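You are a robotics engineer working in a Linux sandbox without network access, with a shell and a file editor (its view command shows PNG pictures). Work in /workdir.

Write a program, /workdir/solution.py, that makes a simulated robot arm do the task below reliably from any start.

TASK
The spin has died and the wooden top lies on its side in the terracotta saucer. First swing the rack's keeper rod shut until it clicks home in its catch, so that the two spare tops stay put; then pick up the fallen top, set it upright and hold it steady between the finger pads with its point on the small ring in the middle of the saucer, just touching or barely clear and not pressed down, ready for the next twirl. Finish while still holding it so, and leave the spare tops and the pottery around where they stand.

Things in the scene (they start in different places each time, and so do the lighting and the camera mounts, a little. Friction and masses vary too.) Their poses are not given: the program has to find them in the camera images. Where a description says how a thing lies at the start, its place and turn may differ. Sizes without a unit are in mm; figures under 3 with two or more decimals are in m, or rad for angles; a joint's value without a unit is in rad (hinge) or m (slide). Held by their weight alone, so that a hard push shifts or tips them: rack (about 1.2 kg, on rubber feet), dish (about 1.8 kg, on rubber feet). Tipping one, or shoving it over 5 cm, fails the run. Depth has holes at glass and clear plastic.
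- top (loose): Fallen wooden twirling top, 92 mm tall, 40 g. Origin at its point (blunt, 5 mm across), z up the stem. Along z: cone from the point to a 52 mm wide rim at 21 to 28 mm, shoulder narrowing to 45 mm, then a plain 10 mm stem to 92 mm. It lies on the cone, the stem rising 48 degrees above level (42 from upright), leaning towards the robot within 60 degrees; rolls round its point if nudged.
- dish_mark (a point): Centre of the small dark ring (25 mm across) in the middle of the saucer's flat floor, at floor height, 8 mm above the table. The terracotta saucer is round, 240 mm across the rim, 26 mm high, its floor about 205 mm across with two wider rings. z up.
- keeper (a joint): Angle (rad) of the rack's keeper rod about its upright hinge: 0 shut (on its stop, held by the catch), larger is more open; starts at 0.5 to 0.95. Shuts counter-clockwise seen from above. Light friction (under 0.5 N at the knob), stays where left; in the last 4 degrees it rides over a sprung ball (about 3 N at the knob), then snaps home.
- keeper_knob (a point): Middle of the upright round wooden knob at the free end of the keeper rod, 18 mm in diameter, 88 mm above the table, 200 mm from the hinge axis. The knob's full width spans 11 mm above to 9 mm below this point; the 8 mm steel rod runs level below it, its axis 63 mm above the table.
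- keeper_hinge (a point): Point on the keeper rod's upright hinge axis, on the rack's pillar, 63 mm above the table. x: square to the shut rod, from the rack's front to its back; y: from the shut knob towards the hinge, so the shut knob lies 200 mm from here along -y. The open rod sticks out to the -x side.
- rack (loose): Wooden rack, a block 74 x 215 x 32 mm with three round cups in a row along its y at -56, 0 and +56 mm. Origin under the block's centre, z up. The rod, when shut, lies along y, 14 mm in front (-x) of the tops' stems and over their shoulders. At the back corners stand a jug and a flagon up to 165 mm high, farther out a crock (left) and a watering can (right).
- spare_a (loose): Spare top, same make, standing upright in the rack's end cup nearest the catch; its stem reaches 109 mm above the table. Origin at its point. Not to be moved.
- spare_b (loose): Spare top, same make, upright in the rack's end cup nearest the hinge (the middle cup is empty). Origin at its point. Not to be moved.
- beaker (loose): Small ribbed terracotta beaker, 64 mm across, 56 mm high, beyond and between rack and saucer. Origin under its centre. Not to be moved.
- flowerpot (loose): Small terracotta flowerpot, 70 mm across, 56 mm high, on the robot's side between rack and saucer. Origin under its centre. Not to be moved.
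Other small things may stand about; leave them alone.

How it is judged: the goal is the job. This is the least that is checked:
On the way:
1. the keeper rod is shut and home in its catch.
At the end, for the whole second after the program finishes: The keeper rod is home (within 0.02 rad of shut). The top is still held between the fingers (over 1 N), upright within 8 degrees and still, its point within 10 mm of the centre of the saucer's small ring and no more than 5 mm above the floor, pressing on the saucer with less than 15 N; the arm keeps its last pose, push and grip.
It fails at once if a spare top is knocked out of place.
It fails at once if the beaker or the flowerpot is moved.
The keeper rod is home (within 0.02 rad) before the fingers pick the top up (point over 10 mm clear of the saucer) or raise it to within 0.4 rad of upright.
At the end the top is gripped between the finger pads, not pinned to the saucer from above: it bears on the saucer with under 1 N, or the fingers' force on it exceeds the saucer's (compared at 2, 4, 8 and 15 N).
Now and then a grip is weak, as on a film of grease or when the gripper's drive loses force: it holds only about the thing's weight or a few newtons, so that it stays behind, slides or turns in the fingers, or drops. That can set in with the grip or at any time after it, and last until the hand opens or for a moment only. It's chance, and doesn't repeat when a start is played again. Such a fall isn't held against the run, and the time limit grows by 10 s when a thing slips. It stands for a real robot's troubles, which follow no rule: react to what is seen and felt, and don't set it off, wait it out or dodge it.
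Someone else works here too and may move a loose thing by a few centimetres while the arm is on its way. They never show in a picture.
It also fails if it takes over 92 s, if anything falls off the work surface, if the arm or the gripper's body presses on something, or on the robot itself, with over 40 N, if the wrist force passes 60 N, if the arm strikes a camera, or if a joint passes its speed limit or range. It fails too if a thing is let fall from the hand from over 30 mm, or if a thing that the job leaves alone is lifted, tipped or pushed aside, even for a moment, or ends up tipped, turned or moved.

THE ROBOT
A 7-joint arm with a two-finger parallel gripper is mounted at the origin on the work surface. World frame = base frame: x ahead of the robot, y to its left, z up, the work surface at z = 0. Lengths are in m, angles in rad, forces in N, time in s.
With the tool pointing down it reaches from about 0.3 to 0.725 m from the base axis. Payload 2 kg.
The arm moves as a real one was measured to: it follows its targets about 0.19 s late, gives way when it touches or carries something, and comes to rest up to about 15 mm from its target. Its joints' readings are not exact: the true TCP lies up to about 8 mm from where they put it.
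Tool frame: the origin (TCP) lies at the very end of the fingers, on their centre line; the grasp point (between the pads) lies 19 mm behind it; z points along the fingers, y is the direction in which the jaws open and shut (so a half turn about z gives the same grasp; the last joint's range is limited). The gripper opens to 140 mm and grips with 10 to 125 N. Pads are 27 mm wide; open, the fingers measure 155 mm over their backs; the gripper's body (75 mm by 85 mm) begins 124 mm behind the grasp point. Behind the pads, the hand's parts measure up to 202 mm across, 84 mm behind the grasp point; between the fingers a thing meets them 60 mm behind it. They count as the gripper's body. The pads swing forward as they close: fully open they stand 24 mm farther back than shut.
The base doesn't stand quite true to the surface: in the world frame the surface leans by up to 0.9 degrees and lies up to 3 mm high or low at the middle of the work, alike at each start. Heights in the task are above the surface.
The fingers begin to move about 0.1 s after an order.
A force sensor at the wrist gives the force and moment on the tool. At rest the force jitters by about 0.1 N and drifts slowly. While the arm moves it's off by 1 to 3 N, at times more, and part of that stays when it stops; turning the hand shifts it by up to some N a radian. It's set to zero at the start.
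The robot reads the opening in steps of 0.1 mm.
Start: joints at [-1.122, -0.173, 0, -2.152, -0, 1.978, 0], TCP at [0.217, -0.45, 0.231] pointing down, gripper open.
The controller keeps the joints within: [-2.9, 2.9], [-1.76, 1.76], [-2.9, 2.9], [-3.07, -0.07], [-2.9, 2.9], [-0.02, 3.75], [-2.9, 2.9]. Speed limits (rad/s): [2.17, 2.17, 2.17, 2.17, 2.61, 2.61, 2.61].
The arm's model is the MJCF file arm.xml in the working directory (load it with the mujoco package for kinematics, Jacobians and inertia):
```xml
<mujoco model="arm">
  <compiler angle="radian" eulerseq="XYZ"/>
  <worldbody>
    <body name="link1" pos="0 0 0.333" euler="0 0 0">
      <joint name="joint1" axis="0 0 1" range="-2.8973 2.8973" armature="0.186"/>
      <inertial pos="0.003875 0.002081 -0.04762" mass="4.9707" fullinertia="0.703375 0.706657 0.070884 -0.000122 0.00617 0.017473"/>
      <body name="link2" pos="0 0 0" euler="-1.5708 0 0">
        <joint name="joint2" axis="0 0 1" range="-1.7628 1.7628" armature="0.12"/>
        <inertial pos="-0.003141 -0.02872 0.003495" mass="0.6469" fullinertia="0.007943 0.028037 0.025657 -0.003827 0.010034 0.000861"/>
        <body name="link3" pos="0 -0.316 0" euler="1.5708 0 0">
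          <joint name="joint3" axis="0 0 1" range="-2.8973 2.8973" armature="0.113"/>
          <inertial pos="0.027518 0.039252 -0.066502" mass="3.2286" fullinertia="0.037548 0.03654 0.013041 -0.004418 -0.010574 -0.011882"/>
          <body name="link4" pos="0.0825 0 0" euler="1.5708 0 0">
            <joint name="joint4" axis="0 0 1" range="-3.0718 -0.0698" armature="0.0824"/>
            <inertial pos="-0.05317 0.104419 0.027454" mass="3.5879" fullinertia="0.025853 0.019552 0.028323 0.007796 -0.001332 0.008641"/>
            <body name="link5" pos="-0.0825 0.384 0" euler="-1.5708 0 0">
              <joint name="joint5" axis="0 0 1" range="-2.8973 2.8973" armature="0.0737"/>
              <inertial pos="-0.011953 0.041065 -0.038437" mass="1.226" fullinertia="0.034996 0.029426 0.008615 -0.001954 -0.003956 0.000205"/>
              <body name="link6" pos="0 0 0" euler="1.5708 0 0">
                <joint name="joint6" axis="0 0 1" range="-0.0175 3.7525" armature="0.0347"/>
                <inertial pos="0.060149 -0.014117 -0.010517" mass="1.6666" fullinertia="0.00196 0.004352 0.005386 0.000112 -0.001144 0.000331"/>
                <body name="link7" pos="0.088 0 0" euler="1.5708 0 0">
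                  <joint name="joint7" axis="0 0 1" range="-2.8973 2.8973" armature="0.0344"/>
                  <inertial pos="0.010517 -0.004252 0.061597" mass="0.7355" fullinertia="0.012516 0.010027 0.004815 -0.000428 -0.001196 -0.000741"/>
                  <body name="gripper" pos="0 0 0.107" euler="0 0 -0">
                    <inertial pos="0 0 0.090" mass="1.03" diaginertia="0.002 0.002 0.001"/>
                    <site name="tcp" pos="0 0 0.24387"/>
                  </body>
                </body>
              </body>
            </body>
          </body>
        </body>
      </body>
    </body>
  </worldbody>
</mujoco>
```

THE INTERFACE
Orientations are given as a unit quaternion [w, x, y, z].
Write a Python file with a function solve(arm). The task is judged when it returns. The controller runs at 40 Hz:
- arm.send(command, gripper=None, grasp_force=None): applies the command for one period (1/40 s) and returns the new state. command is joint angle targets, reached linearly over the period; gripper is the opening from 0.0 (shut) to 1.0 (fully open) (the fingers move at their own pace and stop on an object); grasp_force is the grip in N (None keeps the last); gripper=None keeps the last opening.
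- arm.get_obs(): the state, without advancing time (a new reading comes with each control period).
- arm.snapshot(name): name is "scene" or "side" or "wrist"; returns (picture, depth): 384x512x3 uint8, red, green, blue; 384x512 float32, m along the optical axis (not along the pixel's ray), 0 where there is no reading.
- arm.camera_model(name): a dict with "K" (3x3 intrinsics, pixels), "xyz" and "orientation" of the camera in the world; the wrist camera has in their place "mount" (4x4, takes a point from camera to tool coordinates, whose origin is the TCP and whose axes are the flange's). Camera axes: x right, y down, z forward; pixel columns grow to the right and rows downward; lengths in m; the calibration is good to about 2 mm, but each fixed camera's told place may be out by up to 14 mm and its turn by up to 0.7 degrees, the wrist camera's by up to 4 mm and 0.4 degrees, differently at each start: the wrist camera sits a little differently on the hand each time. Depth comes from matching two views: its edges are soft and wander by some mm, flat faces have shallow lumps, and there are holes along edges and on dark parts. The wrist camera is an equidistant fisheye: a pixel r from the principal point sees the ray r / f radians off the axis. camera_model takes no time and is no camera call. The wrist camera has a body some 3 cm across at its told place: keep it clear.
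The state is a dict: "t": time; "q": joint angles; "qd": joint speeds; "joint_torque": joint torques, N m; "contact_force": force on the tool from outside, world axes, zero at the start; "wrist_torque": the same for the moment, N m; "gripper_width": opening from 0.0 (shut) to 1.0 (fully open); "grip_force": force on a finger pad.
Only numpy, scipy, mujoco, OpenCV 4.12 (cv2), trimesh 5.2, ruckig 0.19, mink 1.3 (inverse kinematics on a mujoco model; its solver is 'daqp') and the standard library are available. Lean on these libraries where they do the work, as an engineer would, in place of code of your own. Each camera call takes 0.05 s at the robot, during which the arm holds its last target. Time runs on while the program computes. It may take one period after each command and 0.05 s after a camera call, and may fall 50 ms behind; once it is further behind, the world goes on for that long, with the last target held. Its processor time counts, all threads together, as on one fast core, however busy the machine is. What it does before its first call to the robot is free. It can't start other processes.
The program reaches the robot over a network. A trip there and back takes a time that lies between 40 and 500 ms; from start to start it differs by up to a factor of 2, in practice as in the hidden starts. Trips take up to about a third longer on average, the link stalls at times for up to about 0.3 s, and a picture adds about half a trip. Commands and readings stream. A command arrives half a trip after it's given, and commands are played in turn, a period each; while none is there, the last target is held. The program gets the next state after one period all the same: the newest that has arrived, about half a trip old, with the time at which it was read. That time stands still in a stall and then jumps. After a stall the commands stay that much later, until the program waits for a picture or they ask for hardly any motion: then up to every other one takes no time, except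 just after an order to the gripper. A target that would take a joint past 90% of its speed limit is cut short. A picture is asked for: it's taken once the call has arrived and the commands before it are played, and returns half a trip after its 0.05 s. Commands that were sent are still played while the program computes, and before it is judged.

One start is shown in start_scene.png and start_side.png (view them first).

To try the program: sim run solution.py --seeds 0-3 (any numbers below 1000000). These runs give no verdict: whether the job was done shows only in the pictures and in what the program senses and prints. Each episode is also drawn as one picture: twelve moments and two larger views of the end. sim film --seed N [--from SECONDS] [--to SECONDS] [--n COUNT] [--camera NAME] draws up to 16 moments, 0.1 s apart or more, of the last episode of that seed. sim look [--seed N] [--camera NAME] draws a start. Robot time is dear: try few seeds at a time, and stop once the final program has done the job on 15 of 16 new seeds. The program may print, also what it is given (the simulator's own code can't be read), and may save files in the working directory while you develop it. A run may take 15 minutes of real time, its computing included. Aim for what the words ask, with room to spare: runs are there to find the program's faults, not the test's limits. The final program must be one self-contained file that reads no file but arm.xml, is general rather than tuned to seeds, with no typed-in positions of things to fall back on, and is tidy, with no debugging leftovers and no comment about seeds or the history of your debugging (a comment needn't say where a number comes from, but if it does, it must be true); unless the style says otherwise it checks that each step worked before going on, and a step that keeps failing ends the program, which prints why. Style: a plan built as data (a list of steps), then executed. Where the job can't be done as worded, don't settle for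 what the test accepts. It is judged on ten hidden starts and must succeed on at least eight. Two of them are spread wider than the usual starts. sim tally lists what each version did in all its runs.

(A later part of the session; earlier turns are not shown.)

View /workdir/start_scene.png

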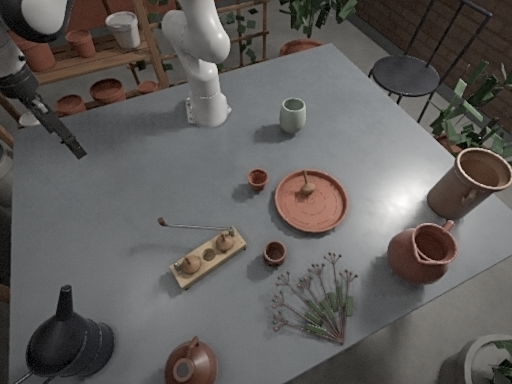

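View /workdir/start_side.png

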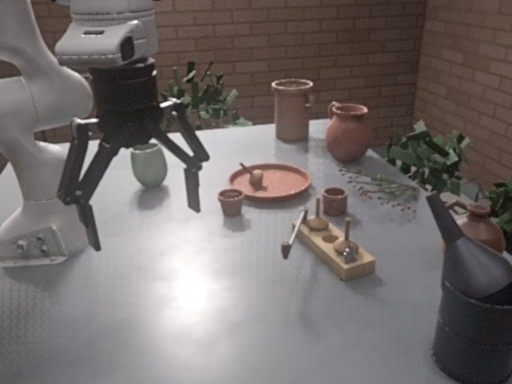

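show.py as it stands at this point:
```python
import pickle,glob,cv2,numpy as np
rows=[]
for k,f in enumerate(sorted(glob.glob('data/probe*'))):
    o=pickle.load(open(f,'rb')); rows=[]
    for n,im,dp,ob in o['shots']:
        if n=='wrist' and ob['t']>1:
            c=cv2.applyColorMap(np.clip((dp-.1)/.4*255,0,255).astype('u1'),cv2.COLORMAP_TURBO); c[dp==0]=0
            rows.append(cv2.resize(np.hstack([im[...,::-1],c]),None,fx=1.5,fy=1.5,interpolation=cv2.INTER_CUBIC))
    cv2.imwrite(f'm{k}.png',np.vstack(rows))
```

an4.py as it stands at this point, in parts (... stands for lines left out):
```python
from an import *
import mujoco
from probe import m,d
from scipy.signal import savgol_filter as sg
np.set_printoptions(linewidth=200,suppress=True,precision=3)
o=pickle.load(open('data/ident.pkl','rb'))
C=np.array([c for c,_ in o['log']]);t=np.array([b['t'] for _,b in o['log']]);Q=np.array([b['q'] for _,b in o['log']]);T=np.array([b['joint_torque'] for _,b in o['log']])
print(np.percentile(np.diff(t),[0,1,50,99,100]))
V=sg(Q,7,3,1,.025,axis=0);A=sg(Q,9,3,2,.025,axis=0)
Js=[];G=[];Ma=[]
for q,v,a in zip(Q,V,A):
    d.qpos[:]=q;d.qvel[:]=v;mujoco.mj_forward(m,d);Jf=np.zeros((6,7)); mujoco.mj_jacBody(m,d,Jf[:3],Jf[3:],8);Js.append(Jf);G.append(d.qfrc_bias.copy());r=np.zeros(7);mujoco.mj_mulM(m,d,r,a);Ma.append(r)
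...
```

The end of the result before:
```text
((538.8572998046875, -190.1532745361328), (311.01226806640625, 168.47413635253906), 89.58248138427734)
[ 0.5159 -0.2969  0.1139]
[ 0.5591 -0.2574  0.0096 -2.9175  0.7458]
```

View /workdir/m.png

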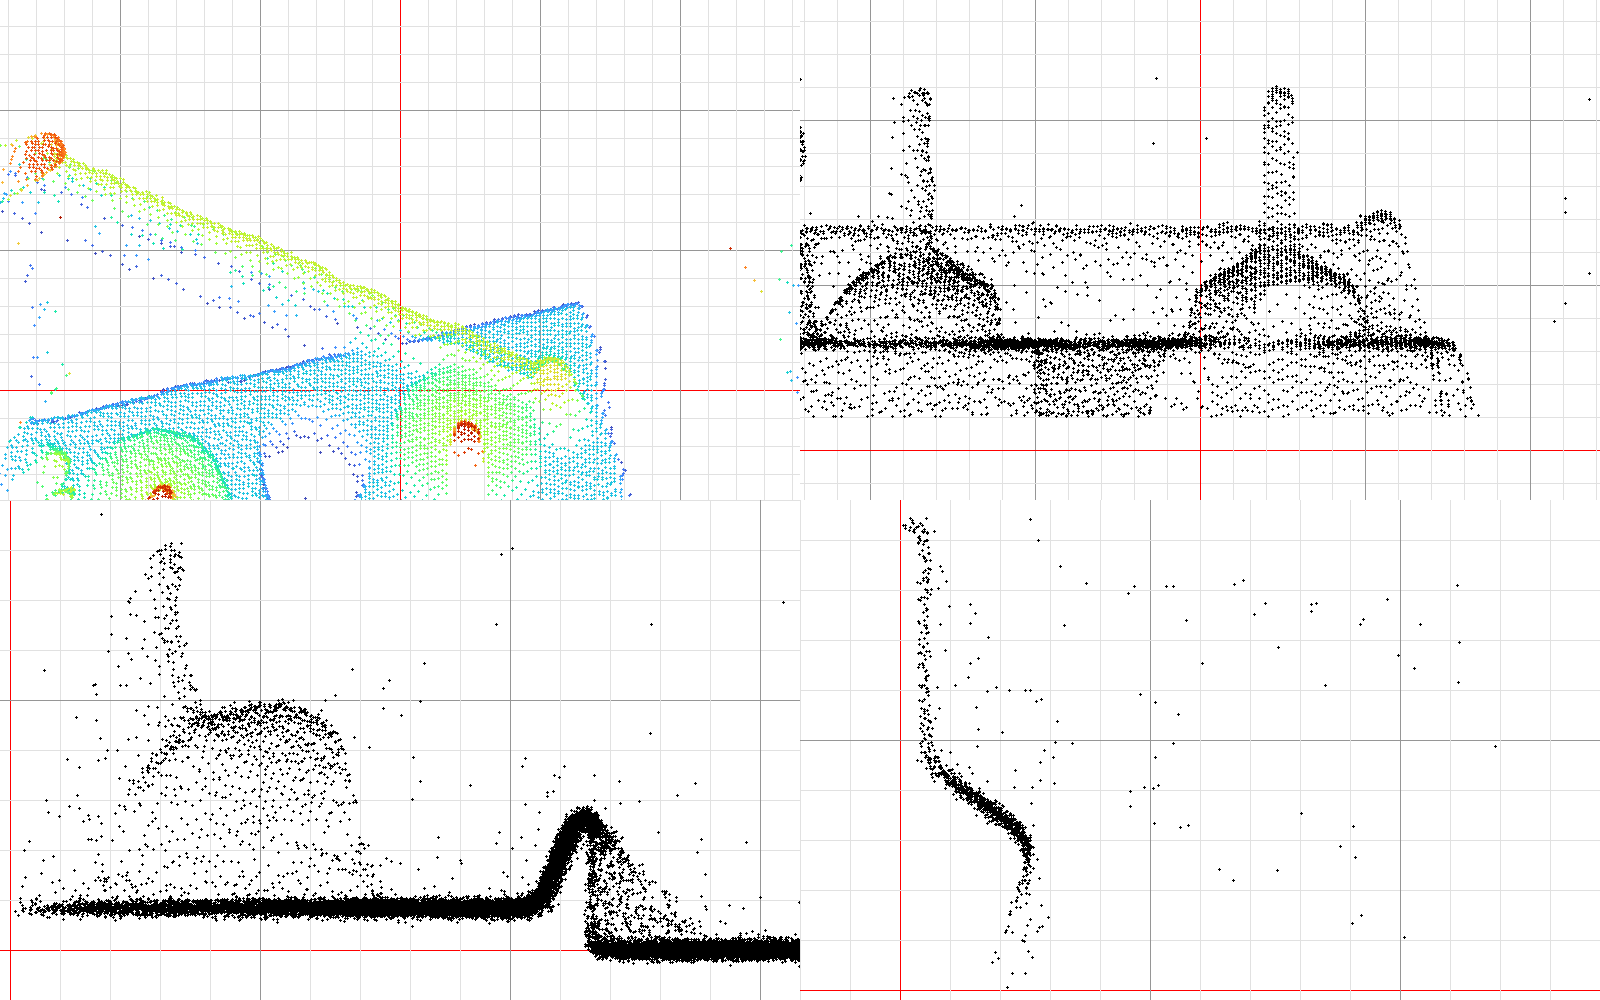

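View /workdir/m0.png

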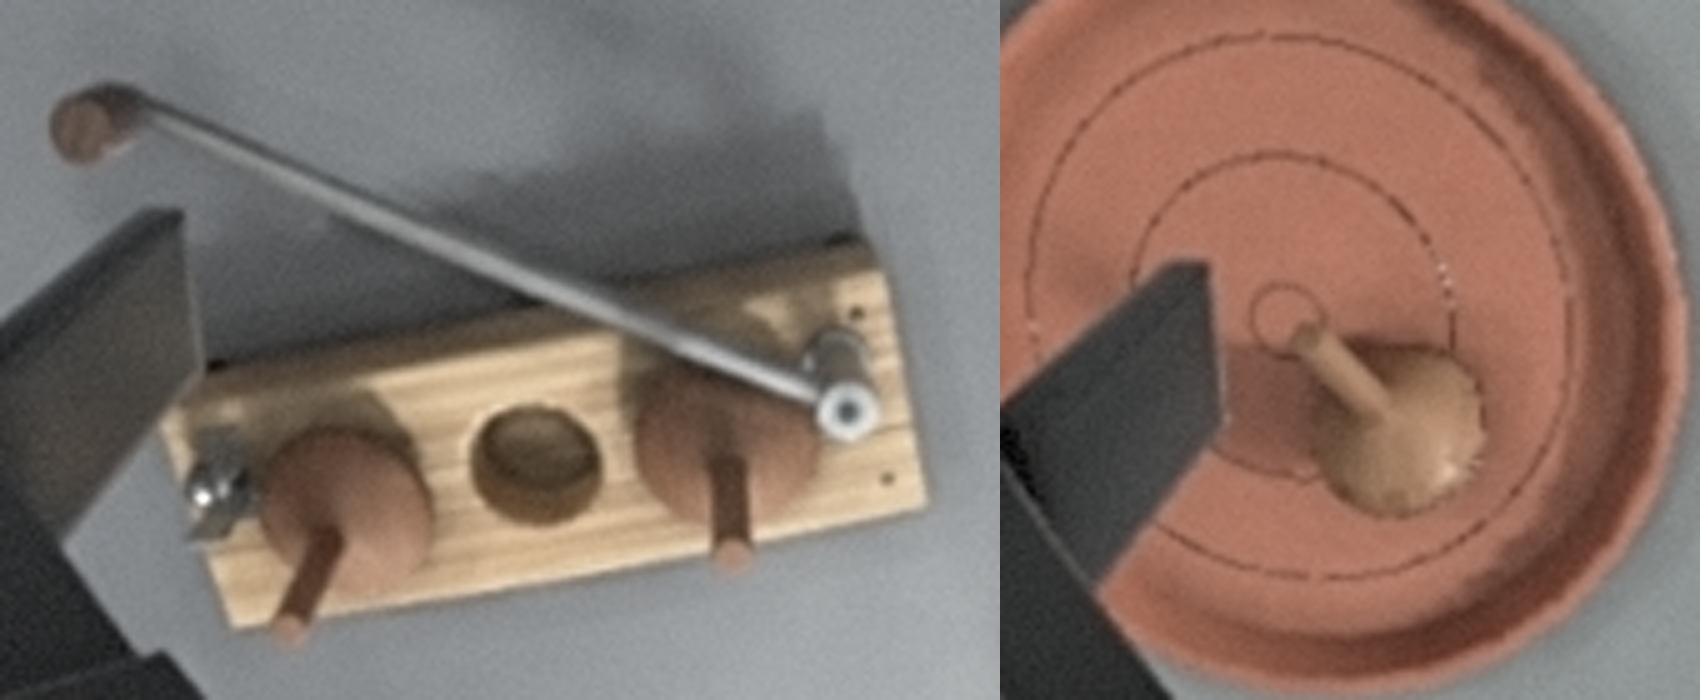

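```bash
cd /workdir; cat > solution.py <<'E'
"""Shut the rack's keeper rod, then hold the fallen top upright over the saucer's small ring.

The scene camera finds rack and saucer roughly. Everything fine is measured by fitting shape
models to the wrist camera's depth, each move starting from the latest picture, so that errors
of the arm and the cameras cancel. The steps are listed in PLAN at the end of the file.
Lengths are in m, angles in rad, forces in N; poses are 4x4 matrices.
"""
from collections import Counter
from dataclasses import dataclass
from typing import Callable, Optional

import cv2
import mink
import mujoco
import numpy as np
import ruckig
from scipy.interpolate import CubicSpline
from scipy.optimize import least_squares
from scipy.spatial import cKDTree
from scipy.spatial.transform import Rotation

MM = 1e-3
DEG = np.pi / 180
PERIOD = 1 / 40

# Things. Outlines of round things are lists of (radius, height).
TOP_OUTLINE = MM * np.array([(0, 0), (2.5, 0), (26, 21), (26, 28), (23.5, 33), (7, 43), (5, 46),
                             (5, 92), (0, 92)])
TOP_MIDDLE = 25 * MM            # height of the middle of its rim
LYING_TILT = 42 * DEG           # from upright, on its cone
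STEM_DOWN_TILT = 108 * DEG      # from upright, on its rim and the end of its stem
SAUCER_OUTLINE = MM * np.array([(0, 8), (104, 8), (107, 10), (111, 21), (113.5, 25.5), (116.5, 26),
                                (118, 23), (116, 0)])
SAUCER_RADIUS = 120 * MM
FLOOR_HEIGHT = 8 * MM
RACK_SIZE = MM * np.array([74, 215, 32])
SPARES = MM * np.array([(0, -56, 17), (0, 56, 17)])
HINGE = MM * np.array([-14, 90, 0])
ROD_LENGTH, ROD_HEIGHT, ROD_RADIUS = 200 * MM, 63 * MM, 4 * MM
KNOB_OUTLINE = MM * np.array([(9, 79), (9, 99), (0, 99)])

# Hand.
FULL_OPENING = 140 * MM
PAD_HALF_WIDTH = 13.5 * MM
FINGER_THICKNESS = 7.5 * MM
GRIP_FORCE = 40.0
HAND_BALLS = MM * np.array([    # x, y, z, radius in the tool frame; the last is the camera
    (0, -45, -65, 22), (0, 45, -65, 22), (0, -62, -105, 30), (0, 62, -105, 30), (0, 0, -150, 55),
    (0, 0, -215, 55), (0, 0, -290, 70), (0, 0, -360, 100), (-70, 0, -230, 35)])

# Arm. The servo's gains and the joints' friction are fitted to recorded motions.
JOINT_STIFFNESS = np.array([40, 30, 50, 25, 35, 25, 10.])
JOINT_DAMPING = np.array([4, 6, 5, 5, 3, 2, 1.])
FLANGE_STIFFNESS = np.array([400, 400, 400, 15, 15, 15.])
FLANGE_DAMPING = np.array([37, 37, 37, 2, 2, 2.])
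FRICTION = np.array([0.65, 0.39, 0.63, 0.80, 0.80, 0.56, 0.37])
FRICTION_PER_LOAD = np.array([0, 0.02, 0, 0, 0, 0, 0])
TORQUE_BIAS = np.array([0.05, -0.58, 0.07, 0, 0, 0.03, -0.03])
BIAS_PER_LOAD = 0.026
JOINT_SPEED = np.array([1.0, 1.0, 1.0, 1.0, 1.3, 1.3, 1.7])
HOME_POSTURE = np.array([0, 0, 0, -2.1, 0, 2.1, 0])
BUMP_FORCE = 14.0

# The job.
HOVER_HEIGHT = 160 * MM
PUSH_HEIGHT = 74 * MM
KEEPER_AT_BALL = 0.085
KEEPER_HOME = 0.015
CARRY_GAP = 10 * MM             # of the top's point over the floor
FINAL_GAP = 2 * MM


class StepFailed(Exception):
    """A step's check did not pass; the message says why."""


# ---------------------------------------------------------------- geometry

def shift(x=0.0, y=0.0, z=0.0):
    pose = np.eye(4)
    pose[:3, 3] = x, y, z
    return pose


def turn(axes, *angles):
    pose = np.eye(4)
    pose[:3, :3] = Rotation.from_euler(axes, angles if len(angles) > 1 else angles[0]).as_matrix()
    return pose


POINT_DOWN = turn("X", np.pi)


def apply(pose, points):
    return points @ pose[:3, :3].T + pose[:3, 3]


def inverse(pose):
    return np.linalg.inv(pose)


def angle_between(a, b):
    return np.arctan2(np.linalg.norm(np.cross(a, b)), a @ b)


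def heading(vector):
    return np.arctan2(vector[1], vector[0])


def with_axis(pose, axis):
    """The pose turned about its origin, the shortest way, until its z is along `axis`."""
    result = pose.copy()
    result[:3, :3] = Rotation.align_vectors(axis, pose[:3, 2])[0].as_matrix() @ pose[:3, :3]
    return result


def blend(start, end, share):
    pose = shift(*((1 - share) * start[:3, 3] + share * end[:3, 3]))
    twist = Rotation.from_matrix(end[:3, :3] @ start[:3, :3].T).as_rotvec()
    pose[:3, :3] = Rotation.from_rotvec(share * twist).as_matrix() @ start[:3, :3]
    return pose


def line(start, end, knots=6):
    """Poses on the straight way from one pose (left out) to another."""
    return [blend(start, end, share) for share in np.arange(1, knots + 1) / knots]


def top_offset(a, b):
    """How far two poses of the top differ: distance between the points, angle between the axes."""
    return np.linalg.norm(a[:3, 3] - b[:3, 3]), angle_between(a[:3, 2], b[:3, 2])


def leaning(pose):
    """The same top with its y axis level, so that it leans by a positive turn about y."""
    axis = pose[:3, 2]
    return shift(*pose[:3, 3]) @ turn("ZY", heading(axis), np.arccos(np.clip(axis[2], -1, 1)))


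def outline_distance(points, outline):
    """Distance of points from the surface made by spinning an outline about z."""
    starts, edges = outline[:-1], np.diff(outline, axis=0)
    dr = np.hypot(points[:, 0], points[:, 1])[:, None] - starts[:, 0]
    dz = points[:, 2:] - starts[:, 1]
    along = np.clip((dr * edges[:, 0] + dz * edges[:, 1]) / (edges ** 2).sum(1), 0, 1)
    return np.hypot(dr - along * edges[:, 0], dz - along * edges[:, 1]).min(1)


def thin_out(points, count):
    return points[np.random.default_rng(0).permutation(len(points))[:count]]


# ---------------------------------------------------------------- perception

class View:
    """A depth picture as points in its own level frame, where the table is z = 0.

    `frame` takes that frame to the world; `tool` is the TCP's pose in the world at the time.
    """

    def __init__(self, points, tool, saucer=None):
        self.tool = tool
        reach = np.hypot(points[:, 0], points[:, 1])
        bare = (np.abs(points[:, 2]) < 0.03) & (reach > 0.15) & (reach < 0.85)
        if saucer is not None:
            bare &= np.linalg.norm(points[:, :2] - saucer[:2, 3], axis=1) > SAUCER_RADIUS + 0.02
        table = thin_out(points[bare], 4000)
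        if len(table) < 500:
            raise StepFailed("the table is not in view")
        middle = table[:, :2].mean(0)
        rows = np.c_[table[:, :2] - middle, np.ones(len(table))]
        plane = np.array([0, 0, np.median(table[:, 2])])
        for band in MM * np.array([12, 7, 4, 3, 2.5, 2.5]):
            near = np.abs(rows @ plane - table[:, 2]) < band
            plane = np.linalg.lstsq(rows[near], table[near, 2], rcond=None)[0]
        self.frame = with_axis(shift(*middle, plane[2]), [-plane[0], -plane[1], 1]) @ shift(*-middle)
        self.points = apply(inverse(self.frame), points)

    def level(self, world_pose):
        return inverse(self.frame) @ world_pose


class Camera:
    def __init__(self, arm, name):
        self.name = name
        model = arm.camera_model(name)
        K = model["K"]
        u, v = np.meshgrid(np.arange(512), np.arange(384))
        x, y = (u - K[0, 2]) / K[0, 0], (v - K[1, 2]) / K[1, 1]
        if "mount" in model:
            self.pose = np.array(model["mount"])
            off_axis = np.hypot(x, y) + 1e-9
            x, y = x * np.tan(off_axis) / off_axis, y * np.tan(off_axis) / off_axis
        else:
            self.pose = shift(*model["xyz"])
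            self.pose[:3, :3] = Rotation.from_quat(model["orientation"], scalar_first=True).as_matrix()
        self.rays = np.dstack([x, y, np.ones_like(x)])

    def cloud(self, depth):
        """A point for each pixel, in the world (fixed camera) or the tool frame (wrist camera)."""
        return apply(self.pose, (self.rays * depth[..., None]).reshape(-1, 3))


def off_edges(depth, step):
    """Pixels with a reading that is not smeared across a step in depth."""
    block = np.ones((3, 3), np.uint8)
    nearest = cv2.erode(np.where(depth > 0, depth, np.float32(9)), block)
    return ((depth > 0) & (cv2.dilate(depth, block) - nearest < step)).ravel()


def on_hand(points, depth, opening):
    """Pixels that show the hand itself, or lie just beside it."""
    x, y, z = np.abs(points[:, 0]), np.abs(points[:, 1]) - opening / 2, points[:, 2]
    links = (z < -55 * MM) & (x < 80 * MM) & (y < 110 * MM)
    fingers = (z < 2 * MM) & (x < PAD_HALF_WIDTH + 2 * MM) & (y > 0) & (y < FINGER_THICKNESS + MM)
    mask = (links | fingers).reshape(depth.shape) & (depth > 0)
    return cv2.dilate(mask.astype(np.uint8), np.ones((3, 3), np.uint8)).ravel() > 0


def mount_error(points):
    """How far the open pads seem to lie from where they are, across the tool axis."""
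    x, y, z = points.T
    pads = (np.abs(z + 58 * MM) < 20 * MM) & (np.abs(x) < 25 * MM)
    sides = [points[pads & (np.abs(y - side * FULL_OPENING / 2) < 10 * MM)] for side in (-1, 1)]
    if min(map(len, sides)) < 100:
        raise StepFailed("the wrist camera does not see both pads")
    near_edge = np.mean([np.percentile(side[:, 0], 8) for side in sides])
    # Most points lie on the inner faces; the rest lie outside them.
    faces = np.percentile(sides[0][:, 1], 65), np.percentile(sides[1][:, 1], 35)
    return np.array([near_edge + PAD_HALF_WIDTH, np.mean(faces), 0])


def match_footprint(view, votes, footprint, yaws, centre, span):
    """Slide a footprint over the table within `span` of `centre`: (score, x, y, yaw) of the best.

    `votes` is +1 for points that could belong to the thing and -1 for those that could not;
    `footprint(x, y)` is the signed distance from its outline.
    """
    cell, border, half = 4 * MM, 16 * MM, 35
    reach = half + int(span / cell)
    size = 2 * reach + 1
    index = np.rint((view.points[:, :2] - centre) / cell).astype(int) + reach
    inside = ((index >= 0) & (index < size)).all(1)
    flat = index[inside] @ [size, 1]
    grid = np.bincount(flat, votes[inside], size ** 2) / np.maximum(np.bincount(flat, None, size ** 2), 1)
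    grid = grid.reshape(size, size).astype(np.float32)
    x, y = cell * np.mgrid[-half:half + 1, -half:half + 1]
    found = []
    for yaw in yaws:
        distance = footprint(x * np.cos(yaw) + y * np.sin(yaw), y * np.cos(yaw) - x * np.sin(yaw))
        template = np.select([distance < 0, distance < border], [1, -1]).astype(np.float32)
        _, score, _, (column, row) = cv2.minMaxLoc(cv2.matchTemplate(grid, template, cv2.TM_CCORR))
        place = centre + cell * (np.array([row, column]) + half - reach)
        found.append((score / np.abs(template).sum(), *place, yaw))
    return max(found)


def robust_fit(distances, start, scale):
    """Parameters that bring most of the distances to zero, and the distances then."""
    result = least_squares(distances, start, loss="cauchy", f_scale=1.5 * MM, x_scale=scale,
                           ftol=1e-4, xtol=1e-5, max_nfev=30)
    return result.x, result.fun


def spot_saucer(view, centre, span):
    height = view.points[:, 2]
    votes = np.where((height > 4 * MM) & (height < 30 * MM), 1.0, -1.0)
    score, x, y, _ = match_footprint(view, votes, lambda x, y: np.hypot(x, y) - SAUCER_RADIUS,
                                     [0], centre, span)
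    if score < 0.22:
        raise StepFailed(f"the saucer is not to be seen (match {score:.2f})")
    return shift(x, y, FLOOR_HEIGHT)


def spot_rack(view, centre, span, yaws):
    height = view.points[:, 2]
    votes = np.select([(height < 16 * MM) | (height > 120 * MM), height > 24 * MM], [-1.0, 1.0])
    score, x, y, yaw = match_footprint(
        view, votes, lambda x, y: np.maximum(abs(x) - RACK_SIZE[0] / 2, abs(y) - RACK_SIZE[1] / 2),
        yaws, centre, span)
    if score < 0.25:
        raise StepFailed(f"the rack is not to be seen (match {score:.2f})")
    return shift(x, y) @ turn("Z", yaw)


def fit_saucer(view, last):
    """World pose of the small ring: the middle of the saucer's wall, at the height of its floor."""
    rough = spot_saucer(view, last[:2, 3], 0.08)[:2, 3]
    radius, height = np.linalg.norm(view.points[:, :2] - rough, axis=1), view.points[:, 2]
    wall = view.points[(np.abs(radius - 0.11) < 0.018) & (height > 12 * MM) & (height < 29 * MM)]
    floor = height[(radius < 0.07) & (np.abs(height - FLOOR_HEIGHT) < 4 * MM)]
    if len(wall) < 150 or len(floor) < 150:
        raise StepFailed("too little of the saucer is in view")
    wall = thin_out(wall, 700)
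    centre, left = robust_fit(lambda p: outline_distance(wall - [*p, 0], SAUCER_OUTLINE), rough, MM)
    if np.median(left) > 2 * MM:
        raise StepFailed("the saucer's wall does not fit")
    return view.frame @ shift(*centre, np.median(floor))


def rack_distance(points):
    """Distance of points, in the rack's frame, from its block and spare tops."""
    outside = np.abs(points - [0, 0, RACK_SIZE[2] / 2]) - RACK_SIZE / 2
    block = np.abs(np.linalg.norm(np.maximum(outside, 0), axis=1) + np.minimum(outside.max(1), 0))
    spare = np.where(points[:, 1:2] < 0, SPARES[0], SPARES[1])
    return np.minimum(block, outline_distance(points - spare, TOP_OUTLINE))


def keeper_distance(points, angle):
    """Distance of points, in the rack's frame, from the keeper's rod and knob."""
    local = (points - HINGE) @ turn("Z", -angle)[:3, :3]
    beyond = local[:, 1] - np.clip(local[:, 1], -ROD_LENGTH, 0)
    rod = np.sqrt(local[:, 0] ** 2 + beyond ** 2 + (local[:, 2] - ROD_HEIGHT) ** 2) - ROD_RADIUS
    return np.minimum(np.abs(rod), outline_distance(local + [0, ROD_LENGTH, 0], KNOB_OUTLINE))


def fit_rack(view, last):
    """World pose of the rack, and the keeper's angle."""
    yaws = heading(last[:3, 0]) + DEG * np.arange(-24, 25, 4)
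    rough = spot_rack(view, last[:2, 3], 0.07, yaws)
    height = view.points[:, 2]
    points = apply(inverse(rough), view.points[(height > 6 * MM) & (height < 115 * MM)])
    near = (np.abs(points[:, :2]) < RACK_SIZE[:2] / 2 + 12 * MM).all(1)
    block = thin_out(points[near & (np.abs(points[:, 2] - RACK_SIZE[2]) > 1.5 * MM)], 1500)
    if len(block) < 200:
        raise StepFailed("too little of the rack is in view")

    def placed(p):
        return shift(*p[:2]) @ turn("Z", p[2])

    p, left = robust_fit(lambda p: rack_distance(apply(inverse(placed(p)), block)),
                         np.zeros(3), [MM, MM, 0.01])
    if np.median(left) > 2.5 * MM:
        raise StepFailed("the rack does not fit")
    points = apply(inverse(placed(p)), points[points[:, 2] > ROD_HEIGHT - 3 * MM])
    radius = np.linalg.norm((points - HINGE)[:, :2], axis=1)
    points = points[(radius > 0.05) & (radius < ROD_LENGTH + 0.015)]
    points = thin_out(points[rack_distance(points) > 3 * MM], 500)
    angles = np.arange(-0.04, 1.5, 0.02)
    counts = [np.count_nonzero(keeper_distance(points, angle) < 2 * MM) for angle in angles]
    if max(counts) < 40:
        raise StepFailed("the keeper rod is not to be seen")
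    (angle,), _ = robust_fit(lambda p: keeper_distance(points, p[0]), [angles[np.argmax(counts)]], 0.01)
    return view.frame @ rough @ placed(p), angle


def top_distance(points, pose):
    return outline_distance((points - pose[:3, 3]) @ pose[:3, :3], TOP_OUTLINE)


def fit_top(view, saucer, guesses):
    """World pose of the top, refined from whichever of the guessed world poses suits best."""
    guesses = [view.level(guess) for guess in guesses]
    height = view.points[:, 2]
    points = view.points[(height > FLOOR_HEIGHT + 5 * MM) & (height < 0.16)]
    radius = np.linalg.norm(points[:, :2] - view.level(saucer)[:2, 3], axis=1)
    points = points[(radius < 0.102) | (points[:, 2] > 30 * MM)]
    middle = apply(guesses[0], np.array([0, 0, TOP_MIDDLE]))
    points = thin_out(points[np.linalg.norm(points - middle, axis=1) < 0.085], 900)
    if len(points) < 150:
        raise StepFailed("the top is not to be seen")
    start = max(guesses, key=lambda g: np.exp(-top_distance(points[:400], g) / (5 * MM)).sum())

    def placed(p):
        return start @ shift(*p[:2], p[2] + TOP_MIDDLE) @ turn("XY", *p[3:]) @ shift(z=-TOP_MIDDLE)

    p, left = robust_fit(lambda p: top_distance(points, placed(p)), np.zeros(5), [MM, MM, MM, 0.03, 0.03])
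    along = apply(inverse(placed(p)), points[left < 1.5 * MM])[:, 2]
    on_stem, on_body = np.count_nonzero(along > 50 * MM), np.count_nonzero(along < 44 * MM)
    if on_stem < 12 or on_body < 0.3 * len(points):
        raise StepFailed(f"the top does not fit ({on_body} and {on_stem} of {len(points)} points)")
    return view.frame @ placed(p)


def find_loose_top(view, saucer):
    """World pose of the top, lying any way in the saucer."""
    radius = np.linalg.norm(view.points[:, :2] - view.level(saucer)[:2, 3], axis=1)
    body = view.points[(radius < 0.105) & (np.abs(view.points[:, 2] - 45 * MM) < 15 * MM)]
    if len(body) < 80:
        raise StepFailed("there is no top in the saucer")
    middle = view.frame @ shift(*np.median(body[:, :2], axis=0), FLOOR_HEIGHT + 23 * MM)
    guesses = [middle @ turn("ZY", lean, tilt) @ shift(z=-TOP_MIDDLE)
               for lean in DEG * np.arange(0, 360, 15) for tilt in (0.2, LYING_TILT, STEM_DOWN_TILT)]
    return leaning(fit_top(view, saucer, guesses))


# ---------------------------------------------------------------- the arm

class Kinematics:
    def __init__(self):
        self.model = mujoco.MjModel.from_xml_path("arm.xml")
        self.data = mujoco.MjData(self.model)
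        self.configuration = mink.Configuration(self.model)
        self.reach = mink.FrameTask("tcp", "site", position_cost=1.0, orientation_cost=0.3)
        self.posture = mink.PostureTask(self.model, cost=3 * MM * np.array([0, 0, 1, 0, 1, 0, 0]))
        self.posture.set_target(HOME_POSTURE)
        self.limits = [mink.ConfigurationLimit(self.model, min_distance_from_limits=0.12),
                       mink.VelocityLimit(self.model, {f"joint{i}": 0.3 for i in range(1, 8)})]

    def pose(self, q):
        self.data.qpos[:] = q
        mujoco.mj_kinematics(self.model, self.data)
        pose = shift(*self.data.site("tcp").xpos)
        pose[:3, :3] = self.data.site("tcp").xmat.reshape(3, 3)
        return pose

    def solve(self, pose, near=None):
        """Joint angles for a pose, next to `near` or else with the elbow up; None if out of reach."""
        tasks = [self.reach]
        if near is None:
            tasks.append(self.posture)
            near = HOME_POSTURE.copy()
            near[0] = heading(pose[:3, 3])
            near[6] = (near[0] - heading(pose[:3, 0]) + np.pi) % (2 * np.pi) - np.pi
        self.configuration.update(np.clip(near, *(self.model.jnt_range + [0.12, -0.12]).T))
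        self.reach.set_target(mink.SE3.from_matrix(pose))
        for _ in range(25):
            step = mink.solve_ik(self.configuration, tasks, 1.0, "daqp", damping=1e-4, limits=self.limits)
            self.configuration.integrate_inplace(step, 1.0)
            if np.abs(step).max() < 1e-3:
                break
        error = self.reach.compute_error(self.configuration)
        reached = np.linalg.norm(error[:3]) < 0.5 * MM and np.linalg.norm(error[3:]) < 0.01
        return self.configuration.q if reached else None

    def trace(self, poses, q):
        """Joint angles through the poses, starting with q; None if one is out of reach."""
        path = [q]
        for pose in poses:
            path.append(self.solve(pose, path[-1]))
            if path[-1] is None:
                return None
        return np.array(path)

    def strain(self, q):
        """Zero for a comfortable pose; grows near joint limits, a folded arm and a stretched one."""
        low, high = self.model.jnt_range.T.copy()
        low[3], high[3] = -3.0, -0.6
        return (np.maximum(0, 1 - np.minimum(q - low, high - q) / 0.4) ** 2).sum()

    def servo_terms(self, q):
        """Stiffness, damping and inertia matrices, gravity torques and the TCP's Jacobian."""
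        self.data.qpos[:] = q
        mujoco.mj_forward(self.model, self.data)
        flange, tcp, inertia = np.zeros((6, 7)), np.zeros((3, 7)), np.zeros((7, 7))
        mujoco.mj_jacBody(self.model, self.data, flange[:3], flange[3:], self.model.body("gripper").id)
        mujoco.mj_jacSite(self.model, self.data, tcp, None, self.model.site("tcp").id)
        mujoco.mj_mulM(self.model, self.data, inertia[0], np.zeros(7))
        for row, unit in zip(inertia, np.eye(7)):
            mujoco.mj_mulM(self.model, self.data, row, unit)
        stiffness = np.diag(JOINT_STIFFNESS) + flange.T * FLANGE_STIFFNESS @ flange
        damping = np.diag(JOINT_DAMPING) + flange.T * FLANGE_DAMPING @ flange
        return stiffness, damping, inertia, self.data.qfrc_bias.copy(), tcp


class Robot:
    """Moves the arm along paths, leading its soft servo by the torques that the motion needs."""

    def __init__(self, arm):
        self.kinematics = Kinematics()
        self.arm = arm
        self.wrist = Camera(arm, "wrist")
        self.state = arm.get_obs()
        self.q = np.array(self.state["q"])  # where the arm should be
        self.sliding = np.zeros(7)          # way each joint last moved, -1 to 1
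        self.trim = np.zeros(7)             # torque that the servo model was last seen to lack
        self.push = np.zeros(3)             # force to exert with the TCP

    @property
    def pose(self):
        return self.kinematics.pose(self.q)

    @property
    def opening(self):
        return self.state["gripper_width"] * FULL_OPENING

    def tick(self, q, speed=np.zeros(7), acceleration=np.zeros(7), **gripper):
        stiffness, damping, inertia, load, jacobian = self.kinematics.servo_terms(q)
        self.sliding = np.clip(self.sliding + np.clip((q - self.q) / 2e-4, -0.6, 0.6), -1, 1)
        self.q = q
        torque = (damping @ speed + inertia @ acceleration + TORQUE_BIAS + BIAS_PER_LOAD * load
                  + self.sliding * (FRICTION + FRICTION_PER_LOAD * np.abs(load))
                  + self.trim + jacobian.T @ self.push)
        self.state = self.arm.send(q + np.linalg.solve(stiffness, torque), **gripper)

    def wait(self, seconds):
        for _ in range(round(seconds / PERIOD)):
            self.tick(self.q)

    def set_opening(self, opening):
        self.tick(self.q, gripper=opening / FULL_OPENING, grasp_force=GRIP_FORCE)

    def follow(self, path, speed, guard=BUMP_FORCE):
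        """Run through joint angles at up to `speed` at the TCP; stop if the hand meets something."""
        places = np.array([self.kinematics.pose(q)[:3, 3] for q in path])
        strides = np.linalg.norm(np.diff(places, axis=0), axis=1)
        times = np.maximum((np.abs(np.diff(path, axis=0)) / JOINT_SPEED).max(1), strides / speed)
        length = max(times.max() * len(times), 0.01)
        curve = CubicSpline(np.linspace(0, length, len(path)), path)
        limits, profile = ruckig.InputParameter(1), ruckig.Trajectory(1)
        limits.current_position, limits.target_position = [0.0], [length]
        limits.max_velocity, limits.max_acceleration, limits.max_jerk = [1.0], [2.2], [10.0]
        ruckig.Ruckig(1).calculate(limits, profile)
        ticks = int(profile.duration / PERIOD) + 1
        fading = self.trim / ticks if strides.sum() > 25 * MM else 0
        calm = self.state["contact_force"]
        for tick in range(1, ticks + 1):
            (s,), (rate,), (gain,) = profile.at_time(min(tick * PERIOD, profile.duration))
            self.trim = self.trim - fading
            self.tick(curve(s), curve(s, 1) * rate, curve(s, 1) * gain + curve(s, 2) * rate ** 2)
            force = np.linalg.norm(self.state["contact_force"] - calm)
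            if force > guard:
                self.trim, self.push = np.zeros(7), np.zeros(3)
                self.tick(np.array(self.state["q"]))
                raise StepFailed(f"the hand met something ({force:.0f} N)")

    def move_through(self, poses, speed, **options):
        path = self.kinematics.trace(poses, self.q)
        if path is None:
            raise StepFailed("the way is out of the arm's reach")
        self.follow(path, speed, **options)

    def move_to(self, pose, speed, **options):
        self.move_through(line(self.pose, pose), speed, **options)

    def rise(self, height):
        lacking = height - self.pose[2, 3]
        if lacking > 10 * MM:
            self.move_to(shift(z=lacking) @ self.pose, 0.2, guard=np.inf)

    def look(self, saucer=None, adopt=True):
        """A wrist view at rest. With `adopt`, the next move starts from where the arm really is."""
        for _ in range(4):
            self.wait(0.2)
            depth = self.arm.snapshot("wrist")[1]
            self.state = self.arm.get_obs()
            if np.abs(self.state["qd"]).max() < 0.02:
                break
        q = np.array(self.state["q"])
        if adopt:
            self.trim = self.trim + self.kinematics.servo_terms(q)[0] @ (self.q - q)
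            self.q = q
        points = self.wrist.cloud(depth)
        keep = off_edges(depth, 12 * MM) & ~on_hand(points, depth, self.opening) & (depth.ravel() < 0.7)
        tool = self.kinematics.pose(q)
        return View(apply(tool, points[keep]), tool, saucer)


# ---------------------------------------------------------------- the job

@dataclass
class Grasp:
    """A way to hold the top: its axis crosses the pads `depth` behind the finger tips."""
    slant: float        # between the top's axis and the fingers; positive turns its body to the camera
    roll: float         # of the hand about the top's axis, from level jaws
    height: float       # along the top
    depth: float
    opening: float      # of the jaws on the way in

    def tool_pose(self, top):
        return (top @ shift(z=self.height) @ turn("ZY", self.roll, -self.slant) @ POINT_DOWN
                @ shift(z=self.depth))


# Slanted so that the hand stays near vertical and the wrist camera sees the held top from the side.
STEM_GRASPS = [Grasp(slant * DEG, roll * DEG, 73 * MM, 15 * MM, 60 * MM)
               for slant in (30, 40) for roll in (0, -20, 20, -40, 40, -60, 60)]
# For turning a top that lies stem down back onto its cone.
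RIM_GRASPS = [Grasp(slant * DEG, roll * DEG, TOP_MIDDLE, 9 * MM, 76 * MM)
              for slant, roll in ((84, 0), (-84, 180))]


class Job:
    """What is known of the scene, and the steps that act on it."""

    def __init__(self, arm):
        self.robot = Robot(arm)
        self.kinematics = self.robot.kinematics
        self.scene = Camera(arm, "scene")
        self.obstacles = None
        self.rack = self.keeper = self.saucer = self.top = None
        self.grasp = self.held = None       # `held` is the top's pose in the tool frame
        self.slips = 0

    # ---- looking about and getting about

    def calibrate_wrist_camera(self):
        depth = self.robot.arm.snapshot("wrist")[1]
        error = mount_error(self.robot.wrist.cloud(depth)[depth.ravel() > 0])
        if np.linalg.norm(error) > 9 * MM:
            raise StepFailed("the pads are not where the wrist camera's mount puts them")
        self.robot.wrist.pose = shift(*-error) @ self.robot.wrist.pose

    def survey(self):
        depth = self.robot.arm.snapshot("scene")[1]
        view = View(self.scene.cloud(depth)[depth.ravel() > 0], self.robot.pose)
        workspace, span = np.array([0.45, 0.0]), 0.48
        self.saucer = view.frame @ spot_saucer(view, workspace, span)
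        self.rack = view.frame @ spot_rack(view, workspace, span, DEG * np.arange(-72, 73, 6))
        points = apply(view.frame, view.points[view.points[:, 2] > 35 * MM])
        away = [(self.saucer[:2, 3], SAUCER_RADIUS)] + [
            (share * view.tool[:2, 3], 0.14) for share in np.linspace(0, 1, 8)]
        for centre, radius in away:     # neither the top nor the arm itself is an obstacle
            points = points[np.linalg.norm(points[:, :2] - centre, axis=1) > radius]
        self.obstacles = cKDTree(points[points[:, 2] < 0.4])

    def clearance(self, pose):
        """Room between the hand, behind its pads, and the table or what stands on it."""
        centres = apply(pose, HAND_BALLS[:, :3])
        distances = self.obstacles.query(centres, distance_upper_bound=0.2)[0]
        return (np.minimum(distances, centres[:, 2] - 26 * MM) - HAND_BALLS[:, 3]).min()

    def pose_cost(self, q):
        crowding = max(0, 1 - self.clearance(self.kinematics.pose(q)) / (45 * MM))
        return 2 * self.kinematics.strain(q) + 6 * crowding ** 2

    def travel(self, q):
        """Swing to joint angles, arching over whatever stands in the way."""
        shares = np.linspace(0, 1, 13)
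        direct = self.robot.q + np.outer(shares, q - self.robot.q)
        for arch in (0, 0.15, 0.3, 0.45):
            path = direct.copy()
            path[:, 1] -= arch * np.sin(np.pi * shares)
            poses = [self.kinematics.pose(knot) for knot in path]
            room = [min(self.clearance(pose), self.obstacles.query(pose[:3, 3])[0] - 20 * MM)
                    for pose in poses]
            if min(room[1:-1]) > min(25 * MM, room[0] - 5 * MM, room[-1] - 5 * MM):
                return self.robot.follow(path, 0.5)
        raise StepFailed("there is no free way")

    def travel_to(self, pose):
        q = self.kinematics.solve(pose)
        if q is None:
            raise StepFailed("the place is out of the arm's reach")
        self.travel(q)

    # ---- the keeper

    def see_rack(self, **options):
        self.rack, self.keeper = fit_rack(self.robot.look(self.saucer, **options), self.rack)

    def pusher_pose(self, angle, gap=0.0, height=PUSH_HEIGHT):
        """The shut fingers with their back `gap` from the knob, the camera over the rod.

        The hand turns a third as far as the rod, which keeps the last joint within its range.
        """
        knob = shift(*HINGE) @ turn("Z", -angle) @ shift(y=-ROD_LENGTH, z=height)
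        behind = shift(x=-(KNOB_OUTLINE[0, 0] + FINGER_THICKNESS + gap))
        return self.rack @ knob @ turn("Z", angle * 2 / 3) @ behind @ turn("Z", -np.pi / 2) @ POINT_DOWN

    def find_keeper(self):
        self.robot.set_opening(0)
        self.travel_to(self.pusher_pose(0.6, height=HOVER_HEIGHT + 20 * MM))
        self.see_rack()

    def reach_behind_knob(self):
        for _ in range(3):
            start = self.pusher_pose(self.keeper, 18 * MM)
            self.travel_to(shift(z=55 * MM) @ start)
            self.see_rack()
            goal = self.pusher_pose(self.keeper, 18 * MM)
            if np.linalg.norm(goal[:3, 3] - start[:3, 3]) < 8 * MM:
                return self.robot.move_to(goal, 0.12)
        raise StepFailed("the knob keeps moving")

    def swing_keeper(self):
        """Push the knob along its arc as far as the catch's ball."""
        self.see_rack()
        start = self.pusher_pose(self.keeper, 18 * MM)
        if np.linalg.norm(start[:3, 3] - self.robot.pose[:3, 3]) > 12 * MM:
            raise StepFailed("the fingers are not behind the knob")
        if self.keeper < KEEPER_HOME:
            return
        angles = np.linspace(self.keeper + 0.09, KEEPER_AT_BALL, 10)[1:]
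        self.robot.move_through([self.pusher_pose(angle) for angle in angles], 0.08, guard=8.0)
        self.see_rack()
        if self.keeper > KEEPER_AT_BALL + 0.06:
            raise StepFailed(f"the keeper stayed behind at {self.keeper:.2f} rad")

    def click_keeper_home(self):
        """Lean on the knob harder by small steps: the rack tips or slides under little more."""
        for force in (1.0, 2.0, 3.0, 4.0, 5.0):
            if self.keeper < KEEPER_HOME:
                break
            self.robot.push = force * self.rack[:3, 0]
            self.robot.move_to(self.pusher_pose(0), 0.03, guard=8.0)
            self.see_rack(adopt=False)
        self.robot.push = np.zeros(3)
        self.robot.move_to(self.pusher_pose(max(self.keeper, 0), 14 * MM), 0.1)
        self.leave_rack()
        self.see_rack()
        if self.keeper > KEEPER_HOME:
            raise StepFailed(f"the keeper is not home but at {self.keeper:.3f} rad")

    def leave_rack(self):
        self.robot.push = np.zeros(3)
        self.robot.rise(HOVER_HEIGHT)

    # ---- the top

    def see_saucer(self):
        view = self.robot.look(self.saucer)
        self.saucer = fit_saucer(view, self.saucer)
        return view

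    def see_loose_top(self):
        """Measure the lying top; return how far it has moved and turned since the last look."""
        view = self.see_saucer()
        before, self.top = self.top, find_loose_top(view, self.saucer)
        return (np.inf, np.inf) if before is None else top_offset(before, self.top)

    def see_held_top(self):
        """Measure the top in the hand and check the grip; return whether it has stayed put."""
        view = self.see_saucer()
        self.check_grip()
        pivot = shift(z=self.grasp.height)
        guesses = [view.tool @ turn("Y", 0) @ self.held @ pivot @ turn("Y", swing) @ inverse(pivot)
                   @ shift(z=-slide) for slide in (0, 8 * MM, 16 * MM) for swing in DEG * np.r_[0, -45:46:15]]
        self.top = fit_top(view, self.saucer, guesses)
        before, self.held = self.held, inverse(view.tool) @ self.top
        moved, turned = top_offset(before, self.held)
        return moved < 3.5 * MM and turned < 4 * DEG

    def check_grip(self):
        if self.robot.opening < 6 * MM:
            self.held = None
            raise StepFailed("the top is not between the fingers")
        if self.robot.state["grip_force"] < 0.4 * GRIP_FORCE:
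            raise StepFailed(f"the grip is weak ({self.robot.state['grip_force']:.1f} N)")

    def carry(self, goal):
        """Tool poses that take the held top straight to a pose, turning it about its point."""
        return [pose @ inverse(self.held) for pose in line(self.robot.pose @ self.held, goal, 8)]

    def find_top(self):
        self.robot.set_opening(FULL_OPENING)
        bearing = heading(self.saucer[:3, 3])
        yaw = bearing - np.clip(self.robot.q[6], -2, 2)
        self.travel_to(shift(*self.saucer[:2, 3], HOVER_HEIGHT) @ turn("Z", yaw) @ shift(x=0.04) @ POINT_DOWN)
        self.see_loose_top()

    def choose_grasp(self):
        """The grasp that suits the arm best, and the joint angles just short of it."""
        options = []
        for grasp in STEM_GRASPS if self.top[2, 2] > np.cos(70 * DEG) else RIM_GRASPS:
            pose = grasp.tool_pose(self.top)
            q = self.kinematics.solve(pose)
            before = None if q is None else self.kinematics.solve(pose @ shift(z=-65 * MM), q)
            if before is not None:
                awkward = 0.6 * abs(np.sin(grasp.roll)) + abs(grasp.slant) + 0.04 * abs(q[6] - self.robot.q[6])
                options.append((awkward + self.pose_cost(q) + self.pose_cost(before), grasp, before))
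        if not options:
            raise StepFailed("the top is out of the arm's reach")
        return min(options, key=lambda option: option[0])[1:]

    def reach_round_top(self):
        for _ in range(4):
            self.grasp, before = self.choose_grasp()
            self.robot.set_opening(self.grasp.opening)
            self.travel(before)
            moved, turned = self.see_loose_top()
            if moved < 12 * MM and turned < 10 * DEG:
                break
        else:
            raise StepFailed("the top keeps moving")
        for _ in range(4):
            self.robot.move_to(self.grasp.tool_pose(self.top), 0.1)
            moved, turned = self.see_loose_top()
            if moved > 12 * MM or turned > 12 * DEG:
                raise StepFailed("the top has moved")
            miss = (inverse(self.robot.pose) @ self.grasp.tool_pose(self.top))[:3, 3]
            if np.linalg.norm(miss) < 2.5 * MM:
                return
        raise StepFailed("the fingers do not settle round the top")

    def grip_and_lift(self):
        self.held, self.slips = inverse(self.robot.pose) @ self.top, 0
        self.robot.set_opening(0)
        for _ in range(60):
            self.robot.wait(PERIOD)
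            if self.robot.state["grip_force"] > 0.8 * GRIP_FORCE:
                break
        self.check_grip()
        self.robot.move_to(shift(z=CARRY_GAP) @ self.robot.pose, 0.05)
        if self.grasp in RIM_GRASPS:
            raise StepFailed("the top lay stem down, and is first put back on its cone")
        self.see_held_top()
        if self.top_in_saucer()[2, 3] < CARRY_GAP / 2:
            raise StepFailed("the top stayed behind")

    def top_in_saucer(self):
        return inverse(self.saucer) @ self.top

    def upright_top(self, gap):
        """The held top set upright the shortest way, its point `gap` over the small ring."""
        goal = with_axis(self.robot.pose @ self.held, self.saucer[:3, 2])
        goal[:3, 3] = apply(self.saucer, np.array([0, 0, gap]))
        return goal

    def carry_best_way(self, goal):
        """Carry the top to `goal`, turned about the vertical as suits the arm."""
        options, about = [], shift(*goal[:3, 3])
        for spin in DEG * np.array([0, -30, 30, -60, 60, -90, 90, -120, 120]):
            poses = self.carry(about @ turn("Z", spin) @ inverse(about) @ goal)
            path = self.kinematics.trace(poses, self.robot.q)
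            if path is not None and min(map(self.clearance, poses)) > 10 * MM:
                options.append((self.pose_cost(path[-1]) + 0.3 * abs(spin), path))
            if options and min(cost for cost, _ in options) < 0.3 * abs(spin) + 0.1:
                break
        if not options:
            raise StepFailed("the arm cannot carry the top there")
        self.robot.follow(min(options, key=lambda option: option[0])[1], 0.12)

    def set_upright(self):
        self.carry_best_way(self.upright_top(CARRY_GAP))
        self.check_grip()

    def hold_on_ring(self):
        """Correct and look again until the top is seen in place, and to stay put in the hand."""
        for _ in range(9):
            steady = self.see_held_top()
            self.slips += not steady
            stem_end = apply(self.held, np.array([0, 0, TOP_OUTLINE[-1, 1]]))
            if self.slips > 2 or stem_end[2] > -12 * MM:
                raise StepFailed("the top slips in the fingers")
            local = self.top_in_saucer()
            aside, gap, tilt = np.hypot(*local[:2, 3]), local[2, 3], np.arccos(min(local[2, 2], 1))
            if aside < 3 * MM and tilt < 2.5 * DEG and abs(gap - FINAL_GAP) < 1.1 * MM:
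                if steady:
                    return print(f"the top is held {aside / MM:.1f} mm from the ring's centre, "
                                 f"{gap / MM:.1f} mm over the floor, {tilt / DEG:.1f} degrees from upright")
            elif tilt > 12 * DEG:
                self.carry_best_way(self.upright_top(CARRY_GAP))
            else:
                close = aside < 8 * MM and tilt < 5 * DEG
                self.robot.move_through(self.carry(self.upright_top(FINAL_GAP if close else CARRY_GAP / 2)), 0.04)
        raise StepFailed("the top does not settle over the ring")

    def let_go(self):
        """Lay the top, if it is still in the hand, on its cone; then open the hand and back off."""
        if self.held is not None and self.robot.opening > 6 * MM:
            top = leaning(self.robot.pose @ self.held)
            tool = self.robot.pose
            lean = heading(top[:3, 2] if top[2, 2] < np.cos(20 * DEG) else tool[:3, 0])
            lying = self.saucer @ shift(z=3.5 * MM) @ turn("ZY", lean, LYING_TILT + 3 * DEG) @ shift(z=MM)
            goal = with_axis(tool @ self.held, lying[:3, 2])
            goal[:3, 3] = lying[:3, 3]
            try:
                self.carry_best_way(goal)
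            except StepFailed as failure:
                print(f"letting the top go where it is: {failure}")
        self.held = None
        self.robot.set_opening(90 * MM)
        self.robot.wait(0.5)
        self.robot.rise(HOVER_HEIGHT - 30 * MM)


@dataclass
class Step:
    name: str
    run: Callable                       # raises StepFailed if its check does not pass
    recover: Optional[Callable] = None  # after a failure, before going on with `retry_from`
    retry_from: Optional[str] = None    # the step itself if None
    tries: int = 4


PLAN = [
    Step("calibrate the wrist camera", Job.calibrate_wrist_camera),
    Step("survey the table", Job.survey),
    Step("find the keeper", Job.find_keeper, Job.leave_rack),
    Step("reach behind the knob", Job.reach_behind_knob, Job.leave_rack, "find the keeper"),
    Step("swing the keeper", Job.swing_keeper, Job.leave_rack, "find the keeper"),
    Step("click the keeper home", Job.click_keeper_home, Job.leave_rack, "find the keeper"),
    Step("find the top", Job.find_top),
    Step("reach round the top", Job.reach_round_top, Job.let_go, "find the top"),
    Step("grip and lift the top", Job.grip_and_lift, Job.let_go, "find the top"),
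    Step("set the top upright", Job.set_upright, Job.let_go, "find the top"),
    Step("hold the top on the ring", Job.hold_on_ring, Job.let_go, "find the top"),
]


def solve(arm):
    job = Job(arm)
    names, failures, index = [step.name for step in PLAN], Counter(), 0
    while index < len(PLAN):
        step = PLAN[index]
        try:
            step.run(job)
            index += 1
        except StepFailed as failure:
            failures[step.name] += 1
            print(f"{job.robot.state['t']:.1f} s, could not {step.name}: {failure}")
            if failures[step.name] == step.tries:
                return print(f"stopping: that step has failed {step.tries} times")
            try:
                if step.recover:
                    step.recover(job)
            except StepFailed as trouble:
                return print(f"stopping: could not back off: {trouble}")
            index = names.index(step.retry_from or step.name)
    print(f"done after {job.robot.state['t']:.1f} s")
E
sed -i '/mj_mulM(self.model, self.data, inertia\[0\]/d; s/view.tool @ turn("Y", 0) @ self.held/view.tool @ self.held/' solution.py
cat > off.py <<'E'
import pickle,glob,time,numpy as np,solution as S
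np.set_printoptions(linewidth=200,suppress=True,precision=4)
class Fake:
    def __init__(s,o): s.o=o; s.i=0; s.ob=o['shots'][0][3]
    def camera_model(s,n): return s.o['cams'][n]
    def get_obs(s): return s.ob
    def send(s,*a,**k): return s.ob
    def snapshot(s,n):
        sh=s.o['shots'][s.i]; assert sh[0]==n; s.ob=sh[3]; return sh[1],sh[2]
if __name__=='__main__':
 for f in sorted(glob.glob('data/probe*'))+['data/ident.pkl']:
    o=pickle.load(open(f,'rb')); a=Fake(o); j=S.Job(a); W=[i for i,s in enumerate(o['shots']) if s[0]=='wrist']
    a.i=W[0]; p=j.robot.wrist.pose.copy(); j.calibrate_wrist_camera(); print(f,(j.robot.wrist.pose-p)[:3,3])
    a.i=0; t=time.process_time(); j.survey(); print(time.process_time()-t,j.saucer[:3,3],j.rack[:3,3],np.degrees(S.heading(j.rack[:3,0])))
    for i in W[1:]:
        a.i=i
        for fn in (j.see_rack,j.see_loose_top):
            t=time.process_time()
            try:
                fn(); print(i,round(time.process_time()-t,2),*((j.rack[:3,3],np.degrees(S.heading(j.rack[:3,0])),j.keeper) if fn==j.see_rack else (j.saucer[:3,3],j.top_in_saucer()[:3,3],np.degrees([S.heading(j.top[:3,2]),np.arccos(j.top_in_saucer()[2,2])]))))
            except S.StepFailed as e: print(i,e)
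    if j.top is not None:
        t=time.process_time();print(j.choose_grasp(),time.process_time()-t)
E
OMP_NUM_THREADS=1 python off.py
```

```text
data/probe_1799218176344.pkl [-0.0032 -0.0028  0.    ]
0.07535694599999998 [0.602  0.292  0.0037] [ 0.566  -0.212  -0.0055] 12.000185757604303
3 0.07 [ 0.5639 -0.2201  0.0053] 11.850558559556402 0.6268894862591703
3 the top does not fit (153 and 0 of 281 points)
4 the keeper rod is not to be seen
4 there is no top in the saucer
5 the keeper rod is not to be seen
5 there is no top in the saucer
data/probe_1799218178657.pkl [-0.0044  0.0007  0.    ]
0.07380807999999994 [ 0.4981 -0.2801  0.0055] [0.574  0.204  0.0005] -11.998581979848204
3 0.06 [ 0.5875  0.1871 -0.0014] -10.523195791403806 0.58944595495345
3 0.07 [ 0.5121 -0.2982  0.0118] [0.0425 0.0396 0.0011] [-169.2664   42.7778]
4 the rack is not to be seen (match 0.14)
4 the top does not fit (227 and 0 of 308 points)
5 the rack is not to be seen (match 0.14)
5 the top does not fit (216 and 0 of 324 points)
(Grasp(slant=0.5235987755982988, roll=0.0, height=0.073, depth=0.015, opening=0.06), array([-0.5941,  0.0045,  0.0306, -2.3215,  0.2477,  2.476 ,  2.207 ])) 0.05166590400000004
data/ident.pkl [-0.0014 -0.0001  0.    ]
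0.11607261999999996 [0.474  0.28   0.0023] [ 0.546 -0.208 -0.003] -0.0006107501500334056
2 0.1 [ 0.55   -0.2213  0.0066] 2.123507949929891 0.6274648127185793
2 0.16 [0.4808 0.2647 0.0063] [0.0528 0.0293 0.0025] [-145.356    45.3398]
3 0.08 [ 0.5543 -0.2197  0.0068] 2.273865228284558 0.6400771440145787
3 0.06 [0.4867 0.2671 0.008 ] [0.0516 0.0271 0.0012] [-148.2838   43.4224]
4 the keeper rod is not to be seen
4 0.06 [0.4829 0.2754 0.0141] [0.0516 0.0258 0.0007] [-148.0878   41.5228]
(Grasp(slant=0.5235987755982988, roll=1.0471975511965976, height=0.073, depth=0.015, opening=0.06), array([ 2.5196,  0.482 , -1.7237, -2.6006, -0.2403,  2.8035,  2.7693])) 0.022607808000000063
```

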